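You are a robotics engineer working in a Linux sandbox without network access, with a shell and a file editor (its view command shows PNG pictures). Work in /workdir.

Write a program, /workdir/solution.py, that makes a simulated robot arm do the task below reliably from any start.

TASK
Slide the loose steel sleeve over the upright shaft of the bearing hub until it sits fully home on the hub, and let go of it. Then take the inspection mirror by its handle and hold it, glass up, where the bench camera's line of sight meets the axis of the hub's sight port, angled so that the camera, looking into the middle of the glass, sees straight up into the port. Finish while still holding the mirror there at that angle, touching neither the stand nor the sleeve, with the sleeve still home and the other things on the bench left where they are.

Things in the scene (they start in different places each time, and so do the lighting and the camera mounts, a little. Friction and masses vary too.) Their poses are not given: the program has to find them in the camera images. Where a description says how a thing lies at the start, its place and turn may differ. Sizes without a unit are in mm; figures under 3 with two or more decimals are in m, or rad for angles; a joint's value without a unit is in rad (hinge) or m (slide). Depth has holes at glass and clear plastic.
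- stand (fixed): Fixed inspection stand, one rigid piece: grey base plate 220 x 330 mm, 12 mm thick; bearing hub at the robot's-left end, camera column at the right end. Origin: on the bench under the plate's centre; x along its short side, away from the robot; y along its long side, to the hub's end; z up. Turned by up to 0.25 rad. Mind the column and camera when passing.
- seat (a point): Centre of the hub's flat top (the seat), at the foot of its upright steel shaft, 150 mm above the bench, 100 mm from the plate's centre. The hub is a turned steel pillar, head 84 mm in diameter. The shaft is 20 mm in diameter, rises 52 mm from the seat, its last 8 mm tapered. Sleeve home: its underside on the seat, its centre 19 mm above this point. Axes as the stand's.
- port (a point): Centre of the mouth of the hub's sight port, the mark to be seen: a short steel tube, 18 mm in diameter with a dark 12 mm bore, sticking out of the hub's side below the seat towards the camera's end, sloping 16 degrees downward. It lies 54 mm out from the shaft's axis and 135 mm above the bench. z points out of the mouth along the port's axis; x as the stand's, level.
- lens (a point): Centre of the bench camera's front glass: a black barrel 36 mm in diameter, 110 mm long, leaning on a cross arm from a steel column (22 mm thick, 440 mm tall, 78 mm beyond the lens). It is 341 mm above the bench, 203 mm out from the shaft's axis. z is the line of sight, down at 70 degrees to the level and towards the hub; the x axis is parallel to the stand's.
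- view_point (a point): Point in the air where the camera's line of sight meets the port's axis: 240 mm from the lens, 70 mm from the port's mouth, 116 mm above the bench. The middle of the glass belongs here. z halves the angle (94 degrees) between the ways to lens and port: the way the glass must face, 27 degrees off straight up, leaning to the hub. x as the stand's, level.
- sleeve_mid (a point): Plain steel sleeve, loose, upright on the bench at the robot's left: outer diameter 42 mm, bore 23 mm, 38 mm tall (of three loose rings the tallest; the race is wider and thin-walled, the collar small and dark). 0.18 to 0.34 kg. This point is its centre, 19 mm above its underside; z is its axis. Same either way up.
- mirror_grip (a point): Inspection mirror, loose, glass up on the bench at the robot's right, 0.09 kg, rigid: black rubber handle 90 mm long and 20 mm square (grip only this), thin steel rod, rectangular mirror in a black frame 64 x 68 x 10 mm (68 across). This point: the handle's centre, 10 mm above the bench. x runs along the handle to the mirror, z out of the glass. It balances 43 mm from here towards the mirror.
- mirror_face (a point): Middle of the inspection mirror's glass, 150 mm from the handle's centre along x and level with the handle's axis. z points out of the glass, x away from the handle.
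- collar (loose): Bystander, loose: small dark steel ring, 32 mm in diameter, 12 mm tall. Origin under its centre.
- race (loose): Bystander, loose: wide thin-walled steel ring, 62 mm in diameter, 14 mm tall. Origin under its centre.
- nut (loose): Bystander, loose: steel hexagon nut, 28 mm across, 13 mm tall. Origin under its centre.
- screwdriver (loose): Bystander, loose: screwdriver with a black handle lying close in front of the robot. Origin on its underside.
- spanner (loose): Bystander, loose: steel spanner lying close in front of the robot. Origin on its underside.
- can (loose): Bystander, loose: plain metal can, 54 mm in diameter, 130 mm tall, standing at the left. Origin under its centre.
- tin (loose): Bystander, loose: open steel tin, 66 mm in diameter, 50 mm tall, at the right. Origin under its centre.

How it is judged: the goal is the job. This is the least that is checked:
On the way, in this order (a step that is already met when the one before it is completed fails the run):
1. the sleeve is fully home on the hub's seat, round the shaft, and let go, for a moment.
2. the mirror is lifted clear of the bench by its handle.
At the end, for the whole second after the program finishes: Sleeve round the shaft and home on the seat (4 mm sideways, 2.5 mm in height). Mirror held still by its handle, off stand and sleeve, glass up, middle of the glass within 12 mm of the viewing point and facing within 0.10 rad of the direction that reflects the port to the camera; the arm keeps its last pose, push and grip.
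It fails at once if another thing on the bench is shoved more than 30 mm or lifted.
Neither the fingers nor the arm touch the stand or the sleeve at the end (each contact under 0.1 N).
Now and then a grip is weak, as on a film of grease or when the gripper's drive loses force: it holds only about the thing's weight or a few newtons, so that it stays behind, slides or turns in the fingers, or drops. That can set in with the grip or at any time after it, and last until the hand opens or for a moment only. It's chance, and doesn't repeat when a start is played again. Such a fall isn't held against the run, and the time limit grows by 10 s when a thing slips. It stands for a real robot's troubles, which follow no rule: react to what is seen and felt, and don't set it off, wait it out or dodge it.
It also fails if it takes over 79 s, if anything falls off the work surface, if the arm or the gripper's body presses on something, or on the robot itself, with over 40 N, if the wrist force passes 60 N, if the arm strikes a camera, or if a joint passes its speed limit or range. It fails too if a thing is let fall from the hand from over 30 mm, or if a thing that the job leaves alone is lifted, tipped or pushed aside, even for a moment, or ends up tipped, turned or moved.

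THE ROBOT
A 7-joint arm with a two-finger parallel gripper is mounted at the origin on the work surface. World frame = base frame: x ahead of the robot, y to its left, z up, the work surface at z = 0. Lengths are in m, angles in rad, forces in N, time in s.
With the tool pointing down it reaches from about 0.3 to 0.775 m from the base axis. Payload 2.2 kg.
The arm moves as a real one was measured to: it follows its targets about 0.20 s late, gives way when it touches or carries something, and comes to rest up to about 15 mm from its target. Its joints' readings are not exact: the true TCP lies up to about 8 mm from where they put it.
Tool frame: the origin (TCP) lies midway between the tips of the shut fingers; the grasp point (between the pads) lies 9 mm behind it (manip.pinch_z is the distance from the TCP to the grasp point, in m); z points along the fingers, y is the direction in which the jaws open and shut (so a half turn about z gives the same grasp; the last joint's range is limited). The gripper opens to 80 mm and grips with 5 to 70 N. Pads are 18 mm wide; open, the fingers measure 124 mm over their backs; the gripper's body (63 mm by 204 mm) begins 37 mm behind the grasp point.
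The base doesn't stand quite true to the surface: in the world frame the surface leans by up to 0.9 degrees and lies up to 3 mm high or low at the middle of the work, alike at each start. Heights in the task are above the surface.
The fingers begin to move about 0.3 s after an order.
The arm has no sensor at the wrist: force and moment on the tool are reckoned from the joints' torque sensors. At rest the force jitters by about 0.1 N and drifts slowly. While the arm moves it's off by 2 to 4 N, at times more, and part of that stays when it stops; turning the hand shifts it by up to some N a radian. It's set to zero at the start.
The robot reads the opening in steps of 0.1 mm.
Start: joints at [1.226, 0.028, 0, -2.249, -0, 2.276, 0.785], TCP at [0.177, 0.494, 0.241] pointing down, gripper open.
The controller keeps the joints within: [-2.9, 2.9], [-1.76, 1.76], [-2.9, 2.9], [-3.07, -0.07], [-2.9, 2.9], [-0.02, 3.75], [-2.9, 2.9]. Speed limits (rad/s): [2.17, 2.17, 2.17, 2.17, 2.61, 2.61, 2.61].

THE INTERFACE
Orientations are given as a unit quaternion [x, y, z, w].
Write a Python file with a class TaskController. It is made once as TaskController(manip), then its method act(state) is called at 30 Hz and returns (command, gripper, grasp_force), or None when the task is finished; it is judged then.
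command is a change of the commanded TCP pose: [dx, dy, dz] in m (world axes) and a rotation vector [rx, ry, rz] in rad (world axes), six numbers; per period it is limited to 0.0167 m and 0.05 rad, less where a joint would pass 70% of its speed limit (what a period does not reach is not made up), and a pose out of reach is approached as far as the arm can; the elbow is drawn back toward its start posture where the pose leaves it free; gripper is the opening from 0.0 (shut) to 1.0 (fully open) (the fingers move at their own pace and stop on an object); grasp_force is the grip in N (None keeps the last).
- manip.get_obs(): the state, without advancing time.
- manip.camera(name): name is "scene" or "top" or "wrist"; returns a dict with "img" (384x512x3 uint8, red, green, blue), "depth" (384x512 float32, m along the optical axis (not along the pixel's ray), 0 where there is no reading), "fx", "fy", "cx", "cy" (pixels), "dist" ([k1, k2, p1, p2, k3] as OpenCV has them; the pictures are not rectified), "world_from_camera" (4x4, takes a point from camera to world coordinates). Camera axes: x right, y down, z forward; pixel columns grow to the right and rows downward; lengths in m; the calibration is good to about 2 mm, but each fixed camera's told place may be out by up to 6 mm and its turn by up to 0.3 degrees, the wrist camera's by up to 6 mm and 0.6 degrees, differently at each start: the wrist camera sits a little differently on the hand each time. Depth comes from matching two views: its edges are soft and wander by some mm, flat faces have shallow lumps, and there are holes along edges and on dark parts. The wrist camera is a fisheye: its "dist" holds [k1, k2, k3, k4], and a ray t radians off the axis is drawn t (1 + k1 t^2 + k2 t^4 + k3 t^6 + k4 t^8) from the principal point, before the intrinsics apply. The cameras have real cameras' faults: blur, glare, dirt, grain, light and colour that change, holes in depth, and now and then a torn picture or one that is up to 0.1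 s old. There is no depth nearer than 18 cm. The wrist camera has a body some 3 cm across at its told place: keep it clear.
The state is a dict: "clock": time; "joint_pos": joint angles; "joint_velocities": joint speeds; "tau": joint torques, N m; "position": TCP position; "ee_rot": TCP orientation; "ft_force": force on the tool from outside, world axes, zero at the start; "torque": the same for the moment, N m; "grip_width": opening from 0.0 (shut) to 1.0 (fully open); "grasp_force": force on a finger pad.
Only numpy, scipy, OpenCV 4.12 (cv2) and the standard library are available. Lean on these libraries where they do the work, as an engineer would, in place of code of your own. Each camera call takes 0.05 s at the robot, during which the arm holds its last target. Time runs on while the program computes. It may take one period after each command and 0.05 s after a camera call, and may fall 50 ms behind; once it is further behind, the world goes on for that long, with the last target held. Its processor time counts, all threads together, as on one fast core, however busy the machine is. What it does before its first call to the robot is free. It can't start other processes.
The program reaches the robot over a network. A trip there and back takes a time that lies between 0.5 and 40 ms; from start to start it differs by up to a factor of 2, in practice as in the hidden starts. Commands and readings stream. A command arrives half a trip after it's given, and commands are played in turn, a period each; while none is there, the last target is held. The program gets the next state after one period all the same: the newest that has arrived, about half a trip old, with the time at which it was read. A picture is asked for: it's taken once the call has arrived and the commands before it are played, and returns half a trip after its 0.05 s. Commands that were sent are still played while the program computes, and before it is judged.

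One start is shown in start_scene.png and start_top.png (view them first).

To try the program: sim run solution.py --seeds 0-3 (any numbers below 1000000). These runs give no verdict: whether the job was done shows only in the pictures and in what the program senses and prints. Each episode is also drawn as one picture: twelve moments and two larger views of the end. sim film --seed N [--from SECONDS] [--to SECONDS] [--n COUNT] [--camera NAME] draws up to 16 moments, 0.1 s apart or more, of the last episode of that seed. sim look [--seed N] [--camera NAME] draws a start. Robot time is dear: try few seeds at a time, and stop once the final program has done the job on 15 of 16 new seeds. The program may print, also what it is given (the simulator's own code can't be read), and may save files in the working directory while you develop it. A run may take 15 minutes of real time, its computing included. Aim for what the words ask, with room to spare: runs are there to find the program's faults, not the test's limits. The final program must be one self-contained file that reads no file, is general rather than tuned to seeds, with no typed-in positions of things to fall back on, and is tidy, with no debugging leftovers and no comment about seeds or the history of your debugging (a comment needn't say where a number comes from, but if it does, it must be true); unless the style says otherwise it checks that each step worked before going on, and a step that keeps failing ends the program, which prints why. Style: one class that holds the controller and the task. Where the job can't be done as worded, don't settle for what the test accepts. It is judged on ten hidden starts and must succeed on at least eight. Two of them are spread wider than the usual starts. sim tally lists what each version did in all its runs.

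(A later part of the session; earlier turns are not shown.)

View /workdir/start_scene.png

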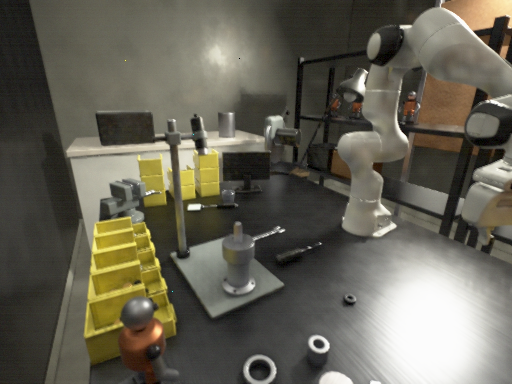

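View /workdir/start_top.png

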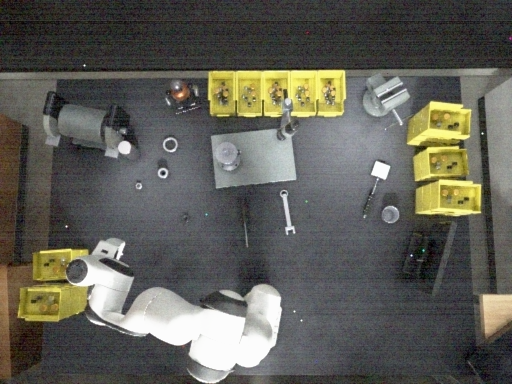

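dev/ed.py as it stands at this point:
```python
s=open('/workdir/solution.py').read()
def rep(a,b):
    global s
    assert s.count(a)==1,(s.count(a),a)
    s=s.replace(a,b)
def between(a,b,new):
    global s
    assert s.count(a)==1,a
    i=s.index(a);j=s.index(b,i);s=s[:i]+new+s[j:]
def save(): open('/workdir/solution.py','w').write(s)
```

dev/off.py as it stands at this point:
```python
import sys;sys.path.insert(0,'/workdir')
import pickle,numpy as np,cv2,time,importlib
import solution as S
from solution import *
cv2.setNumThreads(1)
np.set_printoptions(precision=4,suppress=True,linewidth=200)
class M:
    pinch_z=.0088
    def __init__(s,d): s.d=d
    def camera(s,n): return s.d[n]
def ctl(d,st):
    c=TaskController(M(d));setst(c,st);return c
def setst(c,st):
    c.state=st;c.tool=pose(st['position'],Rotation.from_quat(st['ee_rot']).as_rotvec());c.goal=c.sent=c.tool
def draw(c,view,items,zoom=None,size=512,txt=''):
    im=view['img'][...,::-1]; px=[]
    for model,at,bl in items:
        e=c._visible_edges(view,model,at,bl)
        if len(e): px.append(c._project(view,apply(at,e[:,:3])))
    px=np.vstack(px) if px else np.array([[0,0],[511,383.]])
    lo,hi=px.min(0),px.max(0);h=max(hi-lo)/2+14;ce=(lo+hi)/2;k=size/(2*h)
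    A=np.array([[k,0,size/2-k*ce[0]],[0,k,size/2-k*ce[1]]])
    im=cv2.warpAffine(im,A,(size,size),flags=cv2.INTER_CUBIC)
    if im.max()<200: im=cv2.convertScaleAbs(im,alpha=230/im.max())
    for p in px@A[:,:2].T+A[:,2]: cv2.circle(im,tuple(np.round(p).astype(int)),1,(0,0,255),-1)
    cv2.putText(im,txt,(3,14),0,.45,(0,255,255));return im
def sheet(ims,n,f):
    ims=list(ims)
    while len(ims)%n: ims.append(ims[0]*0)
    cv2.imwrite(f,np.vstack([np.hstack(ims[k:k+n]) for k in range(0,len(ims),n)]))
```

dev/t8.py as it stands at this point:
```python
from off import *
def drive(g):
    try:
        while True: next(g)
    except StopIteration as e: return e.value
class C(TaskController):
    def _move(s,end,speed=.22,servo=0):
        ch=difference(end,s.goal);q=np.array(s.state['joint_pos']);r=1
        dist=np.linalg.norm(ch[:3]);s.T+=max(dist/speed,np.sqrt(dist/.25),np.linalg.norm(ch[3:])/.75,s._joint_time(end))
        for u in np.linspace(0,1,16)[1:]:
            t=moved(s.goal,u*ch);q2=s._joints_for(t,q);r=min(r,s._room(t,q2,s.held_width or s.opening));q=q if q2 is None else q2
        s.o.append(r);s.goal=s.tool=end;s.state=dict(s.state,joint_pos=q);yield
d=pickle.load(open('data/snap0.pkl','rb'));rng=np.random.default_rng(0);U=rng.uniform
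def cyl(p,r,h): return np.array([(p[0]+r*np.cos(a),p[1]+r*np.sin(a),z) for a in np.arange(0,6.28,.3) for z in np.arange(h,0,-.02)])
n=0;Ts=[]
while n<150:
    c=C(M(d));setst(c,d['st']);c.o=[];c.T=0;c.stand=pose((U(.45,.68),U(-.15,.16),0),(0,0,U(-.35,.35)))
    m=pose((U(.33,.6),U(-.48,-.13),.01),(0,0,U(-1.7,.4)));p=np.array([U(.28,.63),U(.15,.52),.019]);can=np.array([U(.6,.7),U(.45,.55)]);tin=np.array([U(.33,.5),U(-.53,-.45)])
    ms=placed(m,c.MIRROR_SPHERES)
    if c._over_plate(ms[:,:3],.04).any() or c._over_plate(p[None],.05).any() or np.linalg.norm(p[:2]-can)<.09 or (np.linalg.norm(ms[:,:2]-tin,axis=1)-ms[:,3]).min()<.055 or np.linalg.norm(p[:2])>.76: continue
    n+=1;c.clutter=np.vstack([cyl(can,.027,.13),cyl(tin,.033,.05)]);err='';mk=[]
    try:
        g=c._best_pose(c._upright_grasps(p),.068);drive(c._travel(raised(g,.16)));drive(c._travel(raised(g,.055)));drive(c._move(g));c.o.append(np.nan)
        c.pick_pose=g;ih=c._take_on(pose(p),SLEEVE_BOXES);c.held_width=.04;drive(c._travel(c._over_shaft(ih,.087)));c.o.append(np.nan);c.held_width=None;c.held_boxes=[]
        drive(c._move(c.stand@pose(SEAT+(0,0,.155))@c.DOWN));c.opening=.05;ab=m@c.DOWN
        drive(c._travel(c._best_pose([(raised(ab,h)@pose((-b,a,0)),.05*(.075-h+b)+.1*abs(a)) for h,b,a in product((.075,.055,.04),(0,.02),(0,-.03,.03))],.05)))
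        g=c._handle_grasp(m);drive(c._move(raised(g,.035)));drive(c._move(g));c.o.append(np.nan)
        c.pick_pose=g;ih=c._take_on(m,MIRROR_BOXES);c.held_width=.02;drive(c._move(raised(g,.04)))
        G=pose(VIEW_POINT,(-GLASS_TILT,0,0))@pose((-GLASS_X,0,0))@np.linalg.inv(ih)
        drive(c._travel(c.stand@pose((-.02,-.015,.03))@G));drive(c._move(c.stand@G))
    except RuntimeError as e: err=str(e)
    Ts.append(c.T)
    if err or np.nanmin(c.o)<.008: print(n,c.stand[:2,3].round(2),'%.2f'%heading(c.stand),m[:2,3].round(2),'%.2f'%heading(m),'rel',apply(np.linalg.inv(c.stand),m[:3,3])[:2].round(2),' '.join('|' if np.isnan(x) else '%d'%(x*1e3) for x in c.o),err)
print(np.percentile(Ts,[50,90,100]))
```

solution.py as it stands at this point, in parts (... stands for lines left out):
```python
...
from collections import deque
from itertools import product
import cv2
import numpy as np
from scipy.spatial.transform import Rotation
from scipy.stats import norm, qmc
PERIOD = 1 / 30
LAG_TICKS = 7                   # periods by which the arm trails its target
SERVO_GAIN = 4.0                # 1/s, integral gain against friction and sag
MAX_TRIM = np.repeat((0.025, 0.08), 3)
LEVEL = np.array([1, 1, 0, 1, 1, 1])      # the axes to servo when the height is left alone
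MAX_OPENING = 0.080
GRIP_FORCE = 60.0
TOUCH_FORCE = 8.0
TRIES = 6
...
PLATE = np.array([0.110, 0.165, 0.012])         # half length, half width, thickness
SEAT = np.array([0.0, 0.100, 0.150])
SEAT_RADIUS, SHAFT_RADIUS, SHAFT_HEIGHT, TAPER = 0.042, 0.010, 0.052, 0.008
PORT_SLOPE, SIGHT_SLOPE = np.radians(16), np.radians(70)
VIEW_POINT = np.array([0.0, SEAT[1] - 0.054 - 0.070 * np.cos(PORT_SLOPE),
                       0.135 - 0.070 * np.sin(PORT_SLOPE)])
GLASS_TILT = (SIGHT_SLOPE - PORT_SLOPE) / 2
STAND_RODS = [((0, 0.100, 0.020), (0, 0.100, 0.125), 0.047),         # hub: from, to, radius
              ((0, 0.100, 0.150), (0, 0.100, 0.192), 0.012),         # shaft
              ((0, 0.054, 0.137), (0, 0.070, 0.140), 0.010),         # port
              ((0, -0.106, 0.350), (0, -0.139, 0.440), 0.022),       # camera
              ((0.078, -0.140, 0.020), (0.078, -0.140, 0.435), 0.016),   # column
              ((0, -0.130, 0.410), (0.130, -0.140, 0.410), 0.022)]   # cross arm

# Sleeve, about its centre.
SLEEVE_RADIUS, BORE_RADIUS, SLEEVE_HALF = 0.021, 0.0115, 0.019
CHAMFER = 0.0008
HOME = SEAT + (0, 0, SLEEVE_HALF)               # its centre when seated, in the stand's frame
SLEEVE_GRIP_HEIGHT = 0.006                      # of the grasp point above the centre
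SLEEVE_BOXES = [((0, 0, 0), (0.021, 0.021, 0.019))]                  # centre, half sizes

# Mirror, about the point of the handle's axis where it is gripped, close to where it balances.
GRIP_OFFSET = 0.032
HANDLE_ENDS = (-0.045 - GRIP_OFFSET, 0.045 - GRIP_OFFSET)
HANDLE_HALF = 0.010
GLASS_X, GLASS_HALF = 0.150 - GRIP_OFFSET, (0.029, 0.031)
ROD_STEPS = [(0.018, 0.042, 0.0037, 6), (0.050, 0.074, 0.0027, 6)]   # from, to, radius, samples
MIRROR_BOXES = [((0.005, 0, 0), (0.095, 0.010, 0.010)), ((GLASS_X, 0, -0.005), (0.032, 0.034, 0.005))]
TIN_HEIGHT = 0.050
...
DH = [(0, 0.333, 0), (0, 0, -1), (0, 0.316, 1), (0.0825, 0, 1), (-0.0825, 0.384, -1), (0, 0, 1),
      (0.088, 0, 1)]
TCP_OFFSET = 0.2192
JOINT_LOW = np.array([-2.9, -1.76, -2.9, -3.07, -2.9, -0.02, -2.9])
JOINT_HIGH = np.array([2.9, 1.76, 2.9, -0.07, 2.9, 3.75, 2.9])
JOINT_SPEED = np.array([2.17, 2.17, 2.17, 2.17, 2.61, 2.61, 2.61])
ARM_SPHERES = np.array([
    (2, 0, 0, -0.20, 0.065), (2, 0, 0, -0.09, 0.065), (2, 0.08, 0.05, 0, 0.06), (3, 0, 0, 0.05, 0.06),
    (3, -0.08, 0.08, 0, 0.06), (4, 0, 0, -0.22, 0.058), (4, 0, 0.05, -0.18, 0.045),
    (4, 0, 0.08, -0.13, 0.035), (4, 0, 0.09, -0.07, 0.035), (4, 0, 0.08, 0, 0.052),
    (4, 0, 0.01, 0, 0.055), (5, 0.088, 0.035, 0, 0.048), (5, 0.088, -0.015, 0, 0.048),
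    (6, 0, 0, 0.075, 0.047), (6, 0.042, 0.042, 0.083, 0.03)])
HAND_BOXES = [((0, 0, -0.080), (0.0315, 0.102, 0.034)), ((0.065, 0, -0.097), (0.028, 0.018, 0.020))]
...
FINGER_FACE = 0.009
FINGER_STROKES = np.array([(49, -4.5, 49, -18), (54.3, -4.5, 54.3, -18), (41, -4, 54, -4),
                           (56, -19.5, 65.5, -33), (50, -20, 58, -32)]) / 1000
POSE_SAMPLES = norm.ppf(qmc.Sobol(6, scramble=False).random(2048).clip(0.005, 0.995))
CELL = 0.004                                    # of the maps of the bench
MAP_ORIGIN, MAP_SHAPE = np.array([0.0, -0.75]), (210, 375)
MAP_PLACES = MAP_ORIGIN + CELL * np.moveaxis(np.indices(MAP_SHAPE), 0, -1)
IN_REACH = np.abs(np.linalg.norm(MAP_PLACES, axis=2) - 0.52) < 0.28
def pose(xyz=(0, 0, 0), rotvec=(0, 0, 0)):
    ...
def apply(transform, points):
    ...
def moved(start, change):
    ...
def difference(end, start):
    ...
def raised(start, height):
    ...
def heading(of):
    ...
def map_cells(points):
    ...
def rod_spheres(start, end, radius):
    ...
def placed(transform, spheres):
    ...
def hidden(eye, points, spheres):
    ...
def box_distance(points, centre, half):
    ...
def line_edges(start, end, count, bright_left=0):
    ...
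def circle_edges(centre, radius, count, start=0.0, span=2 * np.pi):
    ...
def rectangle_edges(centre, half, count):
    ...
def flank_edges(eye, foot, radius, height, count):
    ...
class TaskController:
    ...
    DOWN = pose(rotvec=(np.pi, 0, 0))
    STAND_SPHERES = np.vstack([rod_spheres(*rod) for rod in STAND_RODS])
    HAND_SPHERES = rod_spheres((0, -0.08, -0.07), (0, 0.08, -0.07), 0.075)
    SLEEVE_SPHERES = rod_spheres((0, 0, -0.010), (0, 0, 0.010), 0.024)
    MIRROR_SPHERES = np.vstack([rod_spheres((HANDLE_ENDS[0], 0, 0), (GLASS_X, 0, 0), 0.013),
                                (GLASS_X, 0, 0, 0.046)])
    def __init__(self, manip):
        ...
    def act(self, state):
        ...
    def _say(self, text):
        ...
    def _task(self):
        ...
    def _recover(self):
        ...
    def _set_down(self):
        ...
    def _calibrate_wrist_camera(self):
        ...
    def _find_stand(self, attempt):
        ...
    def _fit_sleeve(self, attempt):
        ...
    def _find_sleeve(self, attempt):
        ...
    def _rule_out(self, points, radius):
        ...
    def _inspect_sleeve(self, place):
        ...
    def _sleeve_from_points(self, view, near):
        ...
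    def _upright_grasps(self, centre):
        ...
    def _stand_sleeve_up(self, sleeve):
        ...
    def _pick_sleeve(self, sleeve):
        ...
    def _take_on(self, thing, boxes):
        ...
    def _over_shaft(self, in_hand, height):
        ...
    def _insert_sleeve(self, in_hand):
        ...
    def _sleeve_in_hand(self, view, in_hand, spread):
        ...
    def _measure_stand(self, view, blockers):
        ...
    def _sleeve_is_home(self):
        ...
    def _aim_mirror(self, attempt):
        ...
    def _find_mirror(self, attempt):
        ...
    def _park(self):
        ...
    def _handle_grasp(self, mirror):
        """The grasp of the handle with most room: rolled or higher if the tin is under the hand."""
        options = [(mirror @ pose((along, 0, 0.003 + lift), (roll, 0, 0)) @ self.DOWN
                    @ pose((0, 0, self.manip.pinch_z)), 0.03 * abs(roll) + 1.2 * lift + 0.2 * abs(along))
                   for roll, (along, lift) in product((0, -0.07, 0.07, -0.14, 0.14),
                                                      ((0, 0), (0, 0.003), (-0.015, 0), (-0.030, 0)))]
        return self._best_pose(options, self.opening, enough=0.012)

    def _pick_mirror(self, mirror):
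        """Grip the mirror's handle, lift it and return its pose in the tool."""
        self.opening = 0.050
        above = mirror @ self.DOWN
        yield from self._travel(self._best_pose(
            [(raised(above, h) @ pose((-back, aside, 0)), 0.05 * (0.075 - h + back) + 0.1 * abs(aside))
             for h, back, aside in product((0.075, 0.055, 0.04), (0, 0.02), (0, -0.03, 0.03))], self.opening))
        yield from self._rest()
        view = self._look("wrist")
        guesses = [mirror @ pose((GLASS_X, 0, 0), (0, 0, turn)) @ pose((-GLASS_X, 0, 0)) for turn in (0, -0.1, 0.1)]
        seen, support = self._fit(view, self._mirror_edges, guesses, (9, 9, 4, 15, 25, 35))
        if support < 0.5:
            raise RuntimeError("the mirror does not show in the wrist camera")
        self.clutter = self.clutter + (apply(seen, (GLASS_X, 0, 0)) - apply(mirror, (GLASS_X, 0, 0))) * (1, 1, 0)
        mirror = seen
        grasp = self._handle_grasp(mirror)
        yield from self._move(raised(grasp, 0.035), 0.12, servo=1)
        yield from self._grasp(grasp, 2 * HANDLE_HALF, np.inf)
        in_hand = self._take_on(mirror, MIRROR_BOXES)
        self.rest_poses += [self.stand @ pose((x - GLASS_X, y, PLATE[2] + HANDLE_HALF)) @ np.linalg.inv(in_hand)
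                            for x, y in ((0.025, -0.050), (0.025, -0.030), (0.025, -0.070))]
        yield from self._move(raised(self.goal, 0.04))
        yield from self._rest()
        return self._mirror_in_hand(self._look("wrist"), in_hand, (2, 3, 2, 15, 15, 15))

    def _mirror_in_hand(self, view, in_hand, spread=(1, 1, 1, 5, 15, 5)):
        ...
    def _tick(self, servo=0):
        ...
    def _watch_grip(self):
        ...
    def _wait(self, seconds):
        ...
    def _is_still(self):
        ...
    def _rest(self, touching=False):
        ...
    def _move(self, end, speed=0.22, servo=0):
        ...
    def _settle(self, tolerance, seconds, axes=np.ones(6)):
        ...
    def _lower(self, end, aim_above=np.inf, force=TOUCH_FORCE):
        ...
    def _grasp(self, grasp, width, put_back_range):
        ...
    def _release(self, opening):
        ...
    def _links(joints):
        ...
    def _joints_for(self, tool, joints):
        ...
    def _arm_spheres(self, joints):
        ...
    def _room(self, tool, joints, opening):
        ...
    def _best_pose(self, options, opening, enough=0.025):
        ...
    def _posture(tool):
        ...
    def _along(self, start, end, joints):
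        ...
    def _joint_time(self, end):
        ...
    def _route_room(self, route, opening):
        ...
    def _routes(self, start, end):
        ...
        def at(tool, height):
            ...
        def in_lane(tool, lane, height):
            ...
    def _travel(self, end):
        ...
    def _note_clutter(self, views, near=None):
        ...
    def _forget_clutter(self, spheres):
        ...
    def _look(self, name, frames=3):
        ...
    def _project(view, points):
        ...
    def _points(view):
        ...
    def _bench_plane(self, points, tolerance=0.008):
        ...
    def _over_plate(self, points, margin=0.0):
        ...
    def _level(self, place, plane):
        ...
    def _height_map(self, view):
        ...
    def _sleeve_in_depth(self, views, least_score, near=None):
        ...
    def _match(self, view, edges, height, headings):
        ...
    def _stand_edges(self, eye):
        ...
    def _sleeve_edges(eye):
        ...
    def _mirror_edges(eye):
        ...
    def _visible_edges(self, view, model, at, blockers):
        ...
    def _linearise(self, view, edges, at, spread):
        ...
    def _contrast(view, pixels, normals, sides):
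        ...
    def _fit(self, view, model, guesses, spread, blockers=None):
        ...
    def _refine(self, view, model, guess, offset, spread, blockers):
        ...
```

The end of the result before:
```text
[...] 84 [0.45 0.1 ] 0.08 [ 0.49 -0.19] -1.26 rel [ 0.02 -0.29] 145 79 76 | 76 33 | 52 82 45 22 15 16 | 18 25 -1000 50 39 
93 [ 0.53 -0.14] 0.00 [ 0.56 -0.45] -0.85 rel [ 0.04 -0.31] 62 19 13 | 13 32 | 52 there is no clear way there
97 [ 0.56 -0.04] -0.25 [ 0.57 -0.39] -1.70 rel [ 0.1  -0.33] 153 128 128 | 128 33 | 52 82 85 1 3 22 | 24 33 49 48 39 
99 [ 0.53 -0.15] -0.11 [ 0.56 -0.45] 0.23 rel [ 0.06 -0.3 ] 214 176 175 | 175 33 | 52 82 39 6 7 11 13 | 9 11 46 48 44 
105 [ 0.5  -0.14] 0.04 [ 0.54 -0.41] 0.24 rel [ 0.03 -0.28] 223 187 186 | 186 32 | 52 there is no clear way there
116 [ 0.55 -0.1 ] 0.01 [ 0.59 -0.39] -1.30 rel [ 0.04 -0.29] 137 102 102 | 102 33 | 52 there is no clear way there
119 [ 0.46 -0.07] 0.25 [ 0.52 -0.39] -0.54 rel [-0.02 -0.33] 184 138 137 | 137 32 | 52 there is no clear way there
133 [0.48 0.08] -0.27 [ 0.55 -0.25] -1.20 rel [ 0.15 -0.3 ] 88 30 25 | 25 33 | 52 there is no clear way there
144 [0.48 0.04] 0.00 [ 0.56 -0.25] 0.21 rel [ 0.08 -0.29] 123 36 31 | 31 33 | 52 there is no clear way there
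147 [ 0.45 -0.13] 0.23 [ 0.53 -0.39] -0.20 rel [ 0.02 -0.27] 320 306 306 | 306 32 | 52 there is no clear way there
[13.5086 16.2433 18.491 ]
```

```bash
cd /workdir; python3 - <<'E'
s=open('dev/t8.py').read()
s=s.replace("    Ts.append(c.T)","""    if 'clear way' in err:
        c.held_boxes=[];c.held_width=None;c.opening=.05;g=c._handle_grasp(m);l=np.linalg.inv(m)@g
        def rm(t):
            q=c._joints_for(t,c._posture(t));a=c._arm_spheres(q);th=placed(c.stand,c.STAND_SPHERES);D=np.linalg.norm(a[:,None,:3]-th[:,:3],axis=2)-a[:,3:]-th[:,3];return '%d(s%d)'%(1e3*c._room(t,q,.05),D.min(1).argmin())
        err+=' grasp roll %.2f x %.3f '%(l[1,2],l[0,3])+' '.join(rm(raised(g,h)) for h in (0,.035,.07,.13))+' back '+' '.join(rm(pose(-b*c.stand[:3,0])@raised(g,.05)) for b in (.05,.1,.15))
    Ts.append(c.T)""")
s=s.replace("if err or np.nanmin(c.o)<.008:","if err:")
open('dev/t9.py','w').write(s)
E
OMP_NUM_THREADS=1 python3 dev/t9.py | sed 's/.*rel//; s/\].*way there/]/'; sed -n '/def _routes/,/def _note_clutter/p' solution.py
```

```text
 [ 0.02 -0.32] grasp roll -0.00 x 0.000 31(s7) 26(s7) 18(s8) 4(s8) back 47(s8) 77(s8) 110(s8)
 [ 0.03 -0.28] grasp roll -0.14 x -0.030 16(s7) 8(s8) -8(s8) -39(s9) back 32(s8) 68(s8) 71(s8)
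 [ 0.1  -0.31] grasp roll 0.14 x -0.000 17(s9) 14(s7) 5(s7) 0(s7) back 24(s7) 44(s8) 67(s8)
 [ 0.15 -0.36] grasp roll -0.00 x 0.000 30(s8) 27(s6) 15(s6) 12(s7) back 28(s6) 36(s7) 55(s7)
 [-0.01 -0.25] grasp roll -0.07 x 0.000 16(s7) 2(s8) -10(s8) -54(s9) back 24(s8) 58(s8) 41(s9)
 [-0.   -0.28] grasp roll -0.07 x 0.000 10(s7) 5(s8) -7(s8) -24(s9) back 32(s8) 25(s9) 50(s9)
 [ 0.1  -0.32] grasp roll 0.07 x 0.000 11(s9) 10(s7) -2(s7) -10(s7) back 15(s7) 39(s8) 62(s8)
 [ 0.04 -0.31] grasp roll -0.00 x 0.000 10(s9) 4(s7) -9(s8) -26(s8) back 18(s8) 50(s8) 23(s8)
 [ 0.03 -0.28] grasp roll -0.14 x 0.000 14(s9) 5(s8) -17(s8) -42(s9) back 22(s8) 33(s8) 37(s9)
 [ 0.04 -0.29] grasp roll -0.00 x 0.000 10(s9) 3(s8) -12(s8) -22(s8) back 21(s8) 26(s8) 21(s9)
 [-0.02 -0.33] grasp roll -0.07 x 0.000 2(s7) 7(s7) 1(s8) -14(s8) back 7(s8) 37(s8) 70(s8)
 [ 0.15 -0.3 ] grasp roll 0.14 x 0.000 4(s9) 4(s9) 5(s9) 6(s9) back 18(s9) 37(s8) 50(s8)
 [ 0.08 -0.29] grasp roll -0.00 x -0.030 12(s7) 6(s7) -3(s8) -19(s8) back 24(s8) 56(s8) 91(s9)
 [ 0.02 -0.27] grasp roll -0.14 x 0.000 -1(s7) -2(s7) -27(s8) -47(s9) back 6(s8) 33(s8) 73(s8)
[13.5086 16.2433 18.491 ]
    def _routes(self, start, end):
        """Ways from start to end, simplest first: over the top, or round the robot's side of the stand."""
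        low, high = sorted((start[2, 3], end[2, 3]))

        def at(tool, height):
            return raised(tool, height - tool[2, 3])

        def in_lane(tool, lane, height):
            ahead = apply(np.linalg.inv(self.stand), tool[:3, 3])[0] + lane
            level = pose(tool[:3, 3] - max(ahead, 0) * self.stand[:3, 0], (0, 0, heading(self.stand)))
            return at(level @ self.DOWN, height)

        if low > 0.06:
            yield [start, end]
        for height in sorted({max(high, least) for least in (0.13, 0.18, 0.26)}):
            yield [start, at(start, height), at(end, height), end]
        for lane, height in product((0.16, 0.20), (0.13, 0.09)):
            out, back = in_lane(start, lane, max(height, start[2, 3])), in_lane(end, lane, height)
            yield [start, out, back, at(end, max(end[2, 3], 0.07)), end]
            yield [start, at(start, max(start[2, 3], height)), out, back, at(end, max(end[2, 3], height)), end]

    def _travel(self, end):
        """Take the first route with room to spare, or else the one with most."""
        ends = [self._room(tool, self._joints_for(tool, self._posture(tool)), self.held_width or self.opening)
                for tool in (self.goal, end)]
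        best = None
        for route in self._routes(self.goal, end):
            route = [b for a, b in zip([None] + route, route) if a is None or not np.allclose(a, b, atol=1e-4)]
            if len(route) < 2:
                return
            rooms = self._route_room(route, self.opening)
            wanted = np.full(len(rooms), 0.035)
            wanted[0] = min(wanted[0], ends[0] - 0.002)
            wanted[-1] = min(wanted[-1], ends[1] - 0.004)
            spare = np.min(rooms - wanted)
            if best is None or spare > best[0]:
                best = (spare, rooms.min(), route)
            if spare >= 0:
                break
        spare, room, route = best
        if spare < 0 and room < 0:
            raise RuntimeError("there is no clear way there")
        for waypoint in route[1:]:
            yield from self._move(waypoint)

    def _note_clutter(self, views, near=None):
```

```bash
cd /workdir/dev; python3 - <<'E'
from ed import *
rep('''            yield [start, at(start, max(start[2, 3], height)), out, back, at(end, max(end[2, 3], height)), end]
''','''            yield [start, at(start, max(start[2, 3], height)), out, back, at(end, max(end[2, 3], height)), end]
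        for lane, (leave, enter) in product((0.16, 0.20), ((0, 0.11), (0.11, 0))):   # in or out under the camera
            yield [start, self._drawn_back(start, leave), in_lane(start, lane, max(0.12, start[2, 3])),
                   in_lane(end, lane, 0.12), self._drawn_back(end, enter), end]
''')
rep("    def _routes(",'''    def _drawn_back(self, tool, distance):
        """The pose shifted toward the robot's side of the stand."""
        return pose(-distance * self.stand[:3, 0]) @ tool

    def _routes(''')
rep("if spare < 0 and room < 0:","if spare < 0 and room < -0.005:     # the shapes are drawn that much too large")
rep('''            [(raised(above, h) @ pose((-back, aside, 0)), 0.05 * (0.075 - h + back) + 0.1 * abs(aside))
             for h, back, aside in product((0.075, 0.055, 0.04), (0, 0.02), (0, -0.03, 0.03))], self.opening))''','''            [(self._drawn_back(raised(above, height), back), 0.05 * (0.075 - height) + 0.1 * back)
             for height, back in product((0.075, 0.055, 0.04), (0, 0.025, 0.05))], self.opening))''')
rep("self._move(raised(grasp, 0.035), 0.12, servo=1)","self._move(raised(grasp, 0.028), 0.12, servo=1)")
rep('''        yield from self._move(raised(self.goal, 0.04))
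        yield from self._rest()
        return self._mirror''','''        yield from self._move(raised(self.goal, 0.015))
        yield from self._move(self._best_pose([(self._drawn_back(raised(self.goal, 0.025), back), 0.1 * back)
                                               for back in (0, 0.025, 0.05)], self.held_width))
        yield from self._rest()
        return self._mirror''')
rep("rolled or higher if the tin is under the hand","rolled or shifted if the tin or the stand is in the way")
rep("return self._best_pose(options, self.opening, enough=0.012)","return self._best_pose(options, self.opening, enough=0.015)")
rep("(-0.015, 0), (-0.030, 0)))]","(-0.015, 0), (-0.030, 0), (-0.045, 0)))]")
rep("+ 0.2 * abs(along))","+ 0.15 * abs(along))")
save()
s=open('t8.py').read()
s=s.replace("[(raised(ab,h)@pose((-b,a,0)),.05*(.075-h+b)+.1*abs(a)) for h,b,a in product((.075,.055,.04),(0,.02),(0,-.03,.03))]","[(c._drawn_back(raised(ab,h),b),.05*(.075-h)+.1*b) for h,b in product((.075,.055,.04),(0,.025,.05))]").replace("raised(g,.035)","raised(g,.028)").replace("drive(c._move(raised(g,.04)))","drive(c._move(raised(g,.015)));drive(c._move(c._best_pose([(c._drawn_back(raised(c.goal,.025),b),.1*b) for b in (0,.025,.05)],.02)))")
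open('t8.py','w').write(s)
E
cd ..; OMP_NUM_THREADS=1 python3 dev/t8.py
```

```text
11 [ 0.53 -0.02] 0.03 [ 0.36 -0.34] -1.70 rel [-0.18 -0.31] 54 5 5 | 5 33 | 52 82 55 89 47 37 | 37 41 55 50 39 
24 [0.45 0.07] 0.12 [ 0.51 -0.24] -0.47 rel [ 0.02 -0.32] 133 105 105 | 105 32 | 52 82 46 87 23 24 24 | 28 24 there is no clear way there
39 [ 0.47 -0.07] 0.21 [ 0.56 -0.34] 0.01 rel [ 0.03 -0.28] 257 241 241 | 241 32 | 52 there is no clear way there
41 [0.62 0.01] 0.22 [ 0.48 -0.44] -0.35 rel [-0.24 -0.41] 293 278 278 | 278 32 | 52 82 71 39 12 7 | 8 23 30 50 39 
44 [0.52 0.09] -0.34 [ 0.37 -0.39] 0.13 rel [ 0.02 -0.5 ] 106 71 71 | 71 32 | 52 82 45 69 41 13 | 14 30 62 4 50 39 
52 [0.45 0.01] -0.09 [ 0.57 -0.36] -0.31 rel [ 0.15 -0.36] 76 36 36 | 36 33 | 52 82 45 27 15 17 26 | 28 25 there is no clear way there
58 [0.58 0.04] 0.22 [ 0.49 -0.41] 0.34 rel [-0.19 -0.42] 198 178 178 | 178 33 | 52 82 54 44 22 7 | 8 24 31 50 39 
61 [ 0.48 -0.08] 0.29 [ 0.54 -0.32] 0.34 rel [-0.01 -0.25] 185 140 138 | 138 32 | 52 82 110 50 6 1 5 | 14 15 29 49 48 39 
83 [ 0.46 -0.01] -0.11 [ 0.52 -0.34] -0.67 rel [ 0.1  -0.32] 226 208 208 | 208 33 | 52 there is no clear way there
84 [0.45 0.1 ] 0.08 [ 0.49 -0.19] -1.26 rel [ 0.02 -0.29] 145 79 76 | 76 33 | 52 82 46 92 27 22 22 | 28 29 41 -1000 50 39 
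93 [ 0.53 -0.14] 0.00 [ 0.56 -0.45] -0.85 rel [ 0.04 -0.31] 62 19 13 | 13 32 | 52 82 112 69 5 2 3 | 7 9 27 49 48 39 
99 [ 0.53 -0.15] -0.11 [ 0.56 -0.45] 0.23 rel [ 0.06 -0.3 ] 214 176 175 | 175 33 | 52 82 110 46 7 7 14 | 16 16 12 46 48 44 
105 [ 0.5  -0.14] 0.04 [ 0.54 -0.41] 0.24 rel [ 0.03 -0.28] 223 187 186 | 186 32 | 52 there is no clear way there
116 [ 0.55 -0.1 ] 0.01 [ 0.59 -0.39] -1.30 rel [ 0.04 -0.29] 137 102 102 | 102 33 | 52 82 46 22 11 7 9 | 14 16 32 49 48 39 
119 [ 0.46 -0.07] 0.25 [ 0.52 -0.39] -0.54 rel [-0.02 -0.33] 184 138 137 | 137 32 | 52 82 46 74 26 2 2 | 4 9 9 49 48 39 
133 [0.48 0.08] -0.27 [ 0.55 -0.25] -1.20 rel [ 0.15 -0.3 ] 88 30 25 | 25 33 | 52 there is no clear way there
144 [0.48 0.04] 0.00 [ 0.56 -0.25] 0.21 rel [ 0.08 -0.29] 123 36 31 | 31 33 | 52 there is no clear way there
147 [ 0.45 -0.13] 0.23 [ 0.53 -0.39] -0.20 rel [ 0.02 -0.27] 320 306 306 | 306 32 | 52 there is no clear way there
[14.029  16.5841 19.1439]
```

```bash
cd /workdir/dev; python3 - <<'E'
from ed import *
rep("product((0.16, 0.20), (0.13, 0.09))","product(LANES, (0.13, 0.09))")
rep("product((0.16, 0.20), ((0, 0.11), (0.11, 0))):","product(LANES, ((0, 0.11), (0.11, 0))):")
rep("\n# Sleeve, about its centre.","LANES = (0.16, 0.20, 0.13)      # distances from the stand's middle at which the hand may pass it\n\n# Sleeve, about its centre.")
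rep("     # the shapes are drawn that much too large","     # more than the padding of the spheres")
save()
E
cd ..; OMP_NUM_THREADS=1 python3 dev/t8.py | grep -E "way|-1000|^\["
```

```text
39 [ 0.47 -0.07] 0.21 [ 0.56 -0.34] 0.01 rel [ 0.03 -0.28] 257 241 241 | 241 32 | 52 there is no clear way there
83 [ 0.46 -0.01] -0.11 [ 0.52 -0.34] -0.67 rel [ 0.1  -0.32] 226 208 208 | 208 33 | 52 there is no clear way there
84 [0.45 0.1 ] 0.08 [ 0.49 -0.19] -1.26 rel [ 0.02 -0.29] 145 79 76 | 76 33 | 52 82 46 92 27 22 22 | 28 29 41 -1000 50 39 
105 [ 0.5  -0.14] 0.04 [ 0.54 -0.41] 0.24 rel [ 0.03 -0.28] 223 187 186 | 186 32 | 52 there is no clear way there
133 [0.48 0.08] -0.27 [ 0.55 -0.25] -1.20 rel [ 0.15 -0.3 ] 88 30 25 | 25 33 | 52 there is no clear way there
144 [0.48 0.04] 0.00 [ 0.56 -0.25] 0.21 rel [ 0.08 -0.29] 123 36 31 | 31 33 | 52 there is no clear way there
147 [ 0.45 -0.13] 0.23 [ 0.53 -0.39] -0.20 rel [ 0.02 -0.27] 320 306 306 | 306 32 | 52 there is no clear way there
[14.0696 16.5841 19.1439]
```

```bash
cd /workdir; python3 - <<'E'
s=open('dev/t8.py').read()
s=s.replace("class C(TaskController):","""class C(TaskController):
    def _route_room(s,r,o):
        x=super()._route_room(r,o)
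        if n in(39,83,133) and len(r)>4: print(n,(x*1e3).round(),apply(np.linalg.inv(s.stand),r[-1][:3,3]).round(2))
        return x""").replace("if err or np.nanmin(c.o)<.008:","if 0:")
open('dev/t9.py','w').write(s)
E
OMP_NUM_THREADS=1 python3 dev/t9.py
```

```text
39 [ 82.  47. -26. -18.] [-0.02 -0.28  0.05]
39 [ 82.  47. -22. -23.] [-0.02 -0.28  0.05]
39 [ 82.  51. -27. -19.] [-0.02 -0.28  0.05]
39 [ 82.  51. -28. -18.] [-0.02 -0.28  0.05]
39 [ 82.  86. -26. -18.] [-0.02 -0.28  0.05]
39 [ 82.  86. -22. -23.] [-0.02 -0.28  0.05]
39 [ 82.  89. -28. -19.] [-0.02 -0.28  0.05]
39 [ 82.  89. -29. -19.] [-0.02 -0.28  0.05]
39 [ 82.  19. -26. -18.] [-0.02 -0.28  0.05]
39 [ 82.  19. -23. -23.] [-0.02 -0.28  0.05]
39 [ 82.  25. -27. -19.] [-0.02 -0.28  0.05]
39 [ 82.  25. -28. -18.] [-0.02 -0.28  0.05]
39 [ 82.  48.  49. -19.] [-0.02 -0.28  0.05]
39 [ 82. 125.  48. -20.] [-0.02 -0.28  0.05]
39 [ 82.  87.  49. -20.] [-0.02 -0.28  0.05]
39 [ 82. 128.  87. -20.] [-0.02 -0.28  0.05]
39 [ 82.  20.  48. -19.] [-0.02 -0.28  0.05]
39 [ 82. 121.  20. -20.] [-0.02 -0.28  0.05]
83 [ 82.  46. -14.  -7.] [ 0.05 -0.32  0.05]
83 [ 82.  46. -14.  -7.] [ 0.05 -0.32  0.05]
83 [ 82.  48. -17.  -9.] [ 0.05 -0.32  0.05]
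83 [ 82.  48. -15.  -8.] [ 0.05 -0.32  0.05]
83 [   82. -1000. -1000. -1000.] [ 0.05 -0.32  0.05]
83 [   82. -1000. -1000. -1000.] [ 0.05 -0.32  0.05]
83 [   82. -1000. -1000. -1000.] [ 0.05 -0.32  0.05]
83 [   82. -1000. -1000. -1000.] [ 0.05 -0.32  0.05]
83 [ 82.  17. -15.  -7.] [ 0.05 -0.32  0.05]
83 [ 82.  17. -15.  -8.] [ 0.05 -0.32  0.05]
83 [ 82.  21. -17.  -9.] [ 0.05 -0.32  0.05]
83 [ 82.  21. -16.  -8.] [ 0.05 -0.32  0.05]
83 [82. 46. 45. -9.] [ 0.05 -0.32  0.05]
83 [ 82. 125.  46. -10.] [ 0.05 -0.32  0.05]
83 [   82. -1000. -1000. -1000.] [ 0.05 -0.32  0.05]
83 [   82.   128. -1000. -1000.] [ 0.05 -0.32  0.05]
83 [82. 18. 45. -9.] [ 0.05 -0.32  0.05]
83 [ 82. 121.  18. -11.] [ 0.05 -0.32  0.05]
133 [   82. -1000. -1000. -1000.] [ 0.1  -0.3   0.08]
133 [   82. -1000. -1000. -1000.] [ 0.1  -0.3   0.08]
133 [   82. -1000. -1000. -1000.] [ 0.1  -0.3   0.08]
133 [   82. -1000. -1000. -1000.] [ 0.1  -0.3   0.08]
133 [82. 16. -6. -2.] [ 0.1  -0.3   0.08]
133 [82. 24. -8. -5.] [ 0.1  -0.3   0.08]
133 [   82. -1000. -1000. -1000.] [ 0.1  -0.3   0.08]
133 [   82.   125. -1000. -1000.] [ 0.1  -0.3   0.08]
133 [   82. -1000. -1000. -1000.] [ 0.1  -0.3   0.08]
133 [   82.   128. -1000. -1000.] [ 0.1  -0.3   0.08]
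133 [82. 18. 49.  0.] [ 0.1  -0.3   0.08]
133 [ 82. 121.  18.  -5.] [ 0.1  -0.3   0.08]
[14.0696 16.5841 19.1439]
```

```bash
cd /workdir; cat > dev/clear.py <<'E'
from off import *
for fn in sys.argv[1:]:
    d=pickle.load(open(fn,'rb'));c=ctl({},d['L'][0]);c.stand=d['stand'];best=(1,0);q3=0;r=None
    for l in d['L'][::3]:
        setst(c,l);x=c._room(c.tool,l['joint_pos'],l['grip_width']*.08)
        if apply(np.linalg.inv(c.stand),l['position'])[1]<.03: best=min(best,(x,l['clock']))
    f=[f for f in d['F'] if f['model']=='_mirror_edges' and f['view']['name']=='wrist'][0]
    t0=[t for t,m in d['msgs'] if m.startswith('mirror at')][0];L=[l for l in d['L'] if t0<=l['clock']<=f['st']['clock']-.5]
    G=[L[0]['goal']]
    for l in L:
        ch=difference(l['goal'],G[-1])
        if np.linalg.norm(ch[:3])/.04+np.linalg.norm(ch[3:])/.3>.8: G.append(l['goal'])
    o=[]
    for k in(.85,.92,.95):
        q=L[0]['joint_pos']
        for g in G: q=c._joints_for(g,q*(1,1,k/.85,1,1,1,1))
        o.append(round(q[2],2))
    print(fn[-13:-4],'least room to stand %.0f mm at %.1f'%(best[0]*1e3,best[1]),'q3 %.2f'%L[-1]['joint_pos'][2],np.array(o))
E
python3 dev/clear.py data/run_2261* data/run_2262* data/run_2269*
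```

```text
226157_86 least room to stand 32 mm at 28.2 q3 -0.27 [-0.35 -0.44 -0.49]
226158_82 least room to stand 37 mm at 31.9 q3 -0.26 [-0.32 -0.4  -0.45]
226158_83 least room to stand 34 mm at 30.4 q3 -0.22 [-0.22 -0.26 -0.29]
226159_84 least room to stand 35 mm at 30.3 q3 -0.29 [-0.28 -0.36 -0.4 ]
226215_20 least room to stand 35 mm at 32.5 q3 -0.24 [-0.28 -0.35 -0.38]
226215_23 least room to stand 36 mm at 29.2 q3 -0.22 [-0.24 -0.29 -0.32]
226218_14 least room to stand 35 mm at 31.7 q3 -0.28 [-0.26 -0.38 -0.44]
226218_17 least room to stand 34 mm at 31.8 q3 -0.23 [-0.23 -0.3  -0.34]
226905_62 least room to stand 40 mm at 63.1 q3 -0.26 [-0.26 -0.33 -0.36]
226907_64 least room to stand 36 mm at 61.7 q3 -0.22 [-0.23 -0.31 -0.35]
226909_63 least room to stand 37 mm at 63.9 q3 -0.26 [-0.26 -0.34 -0.38]
```

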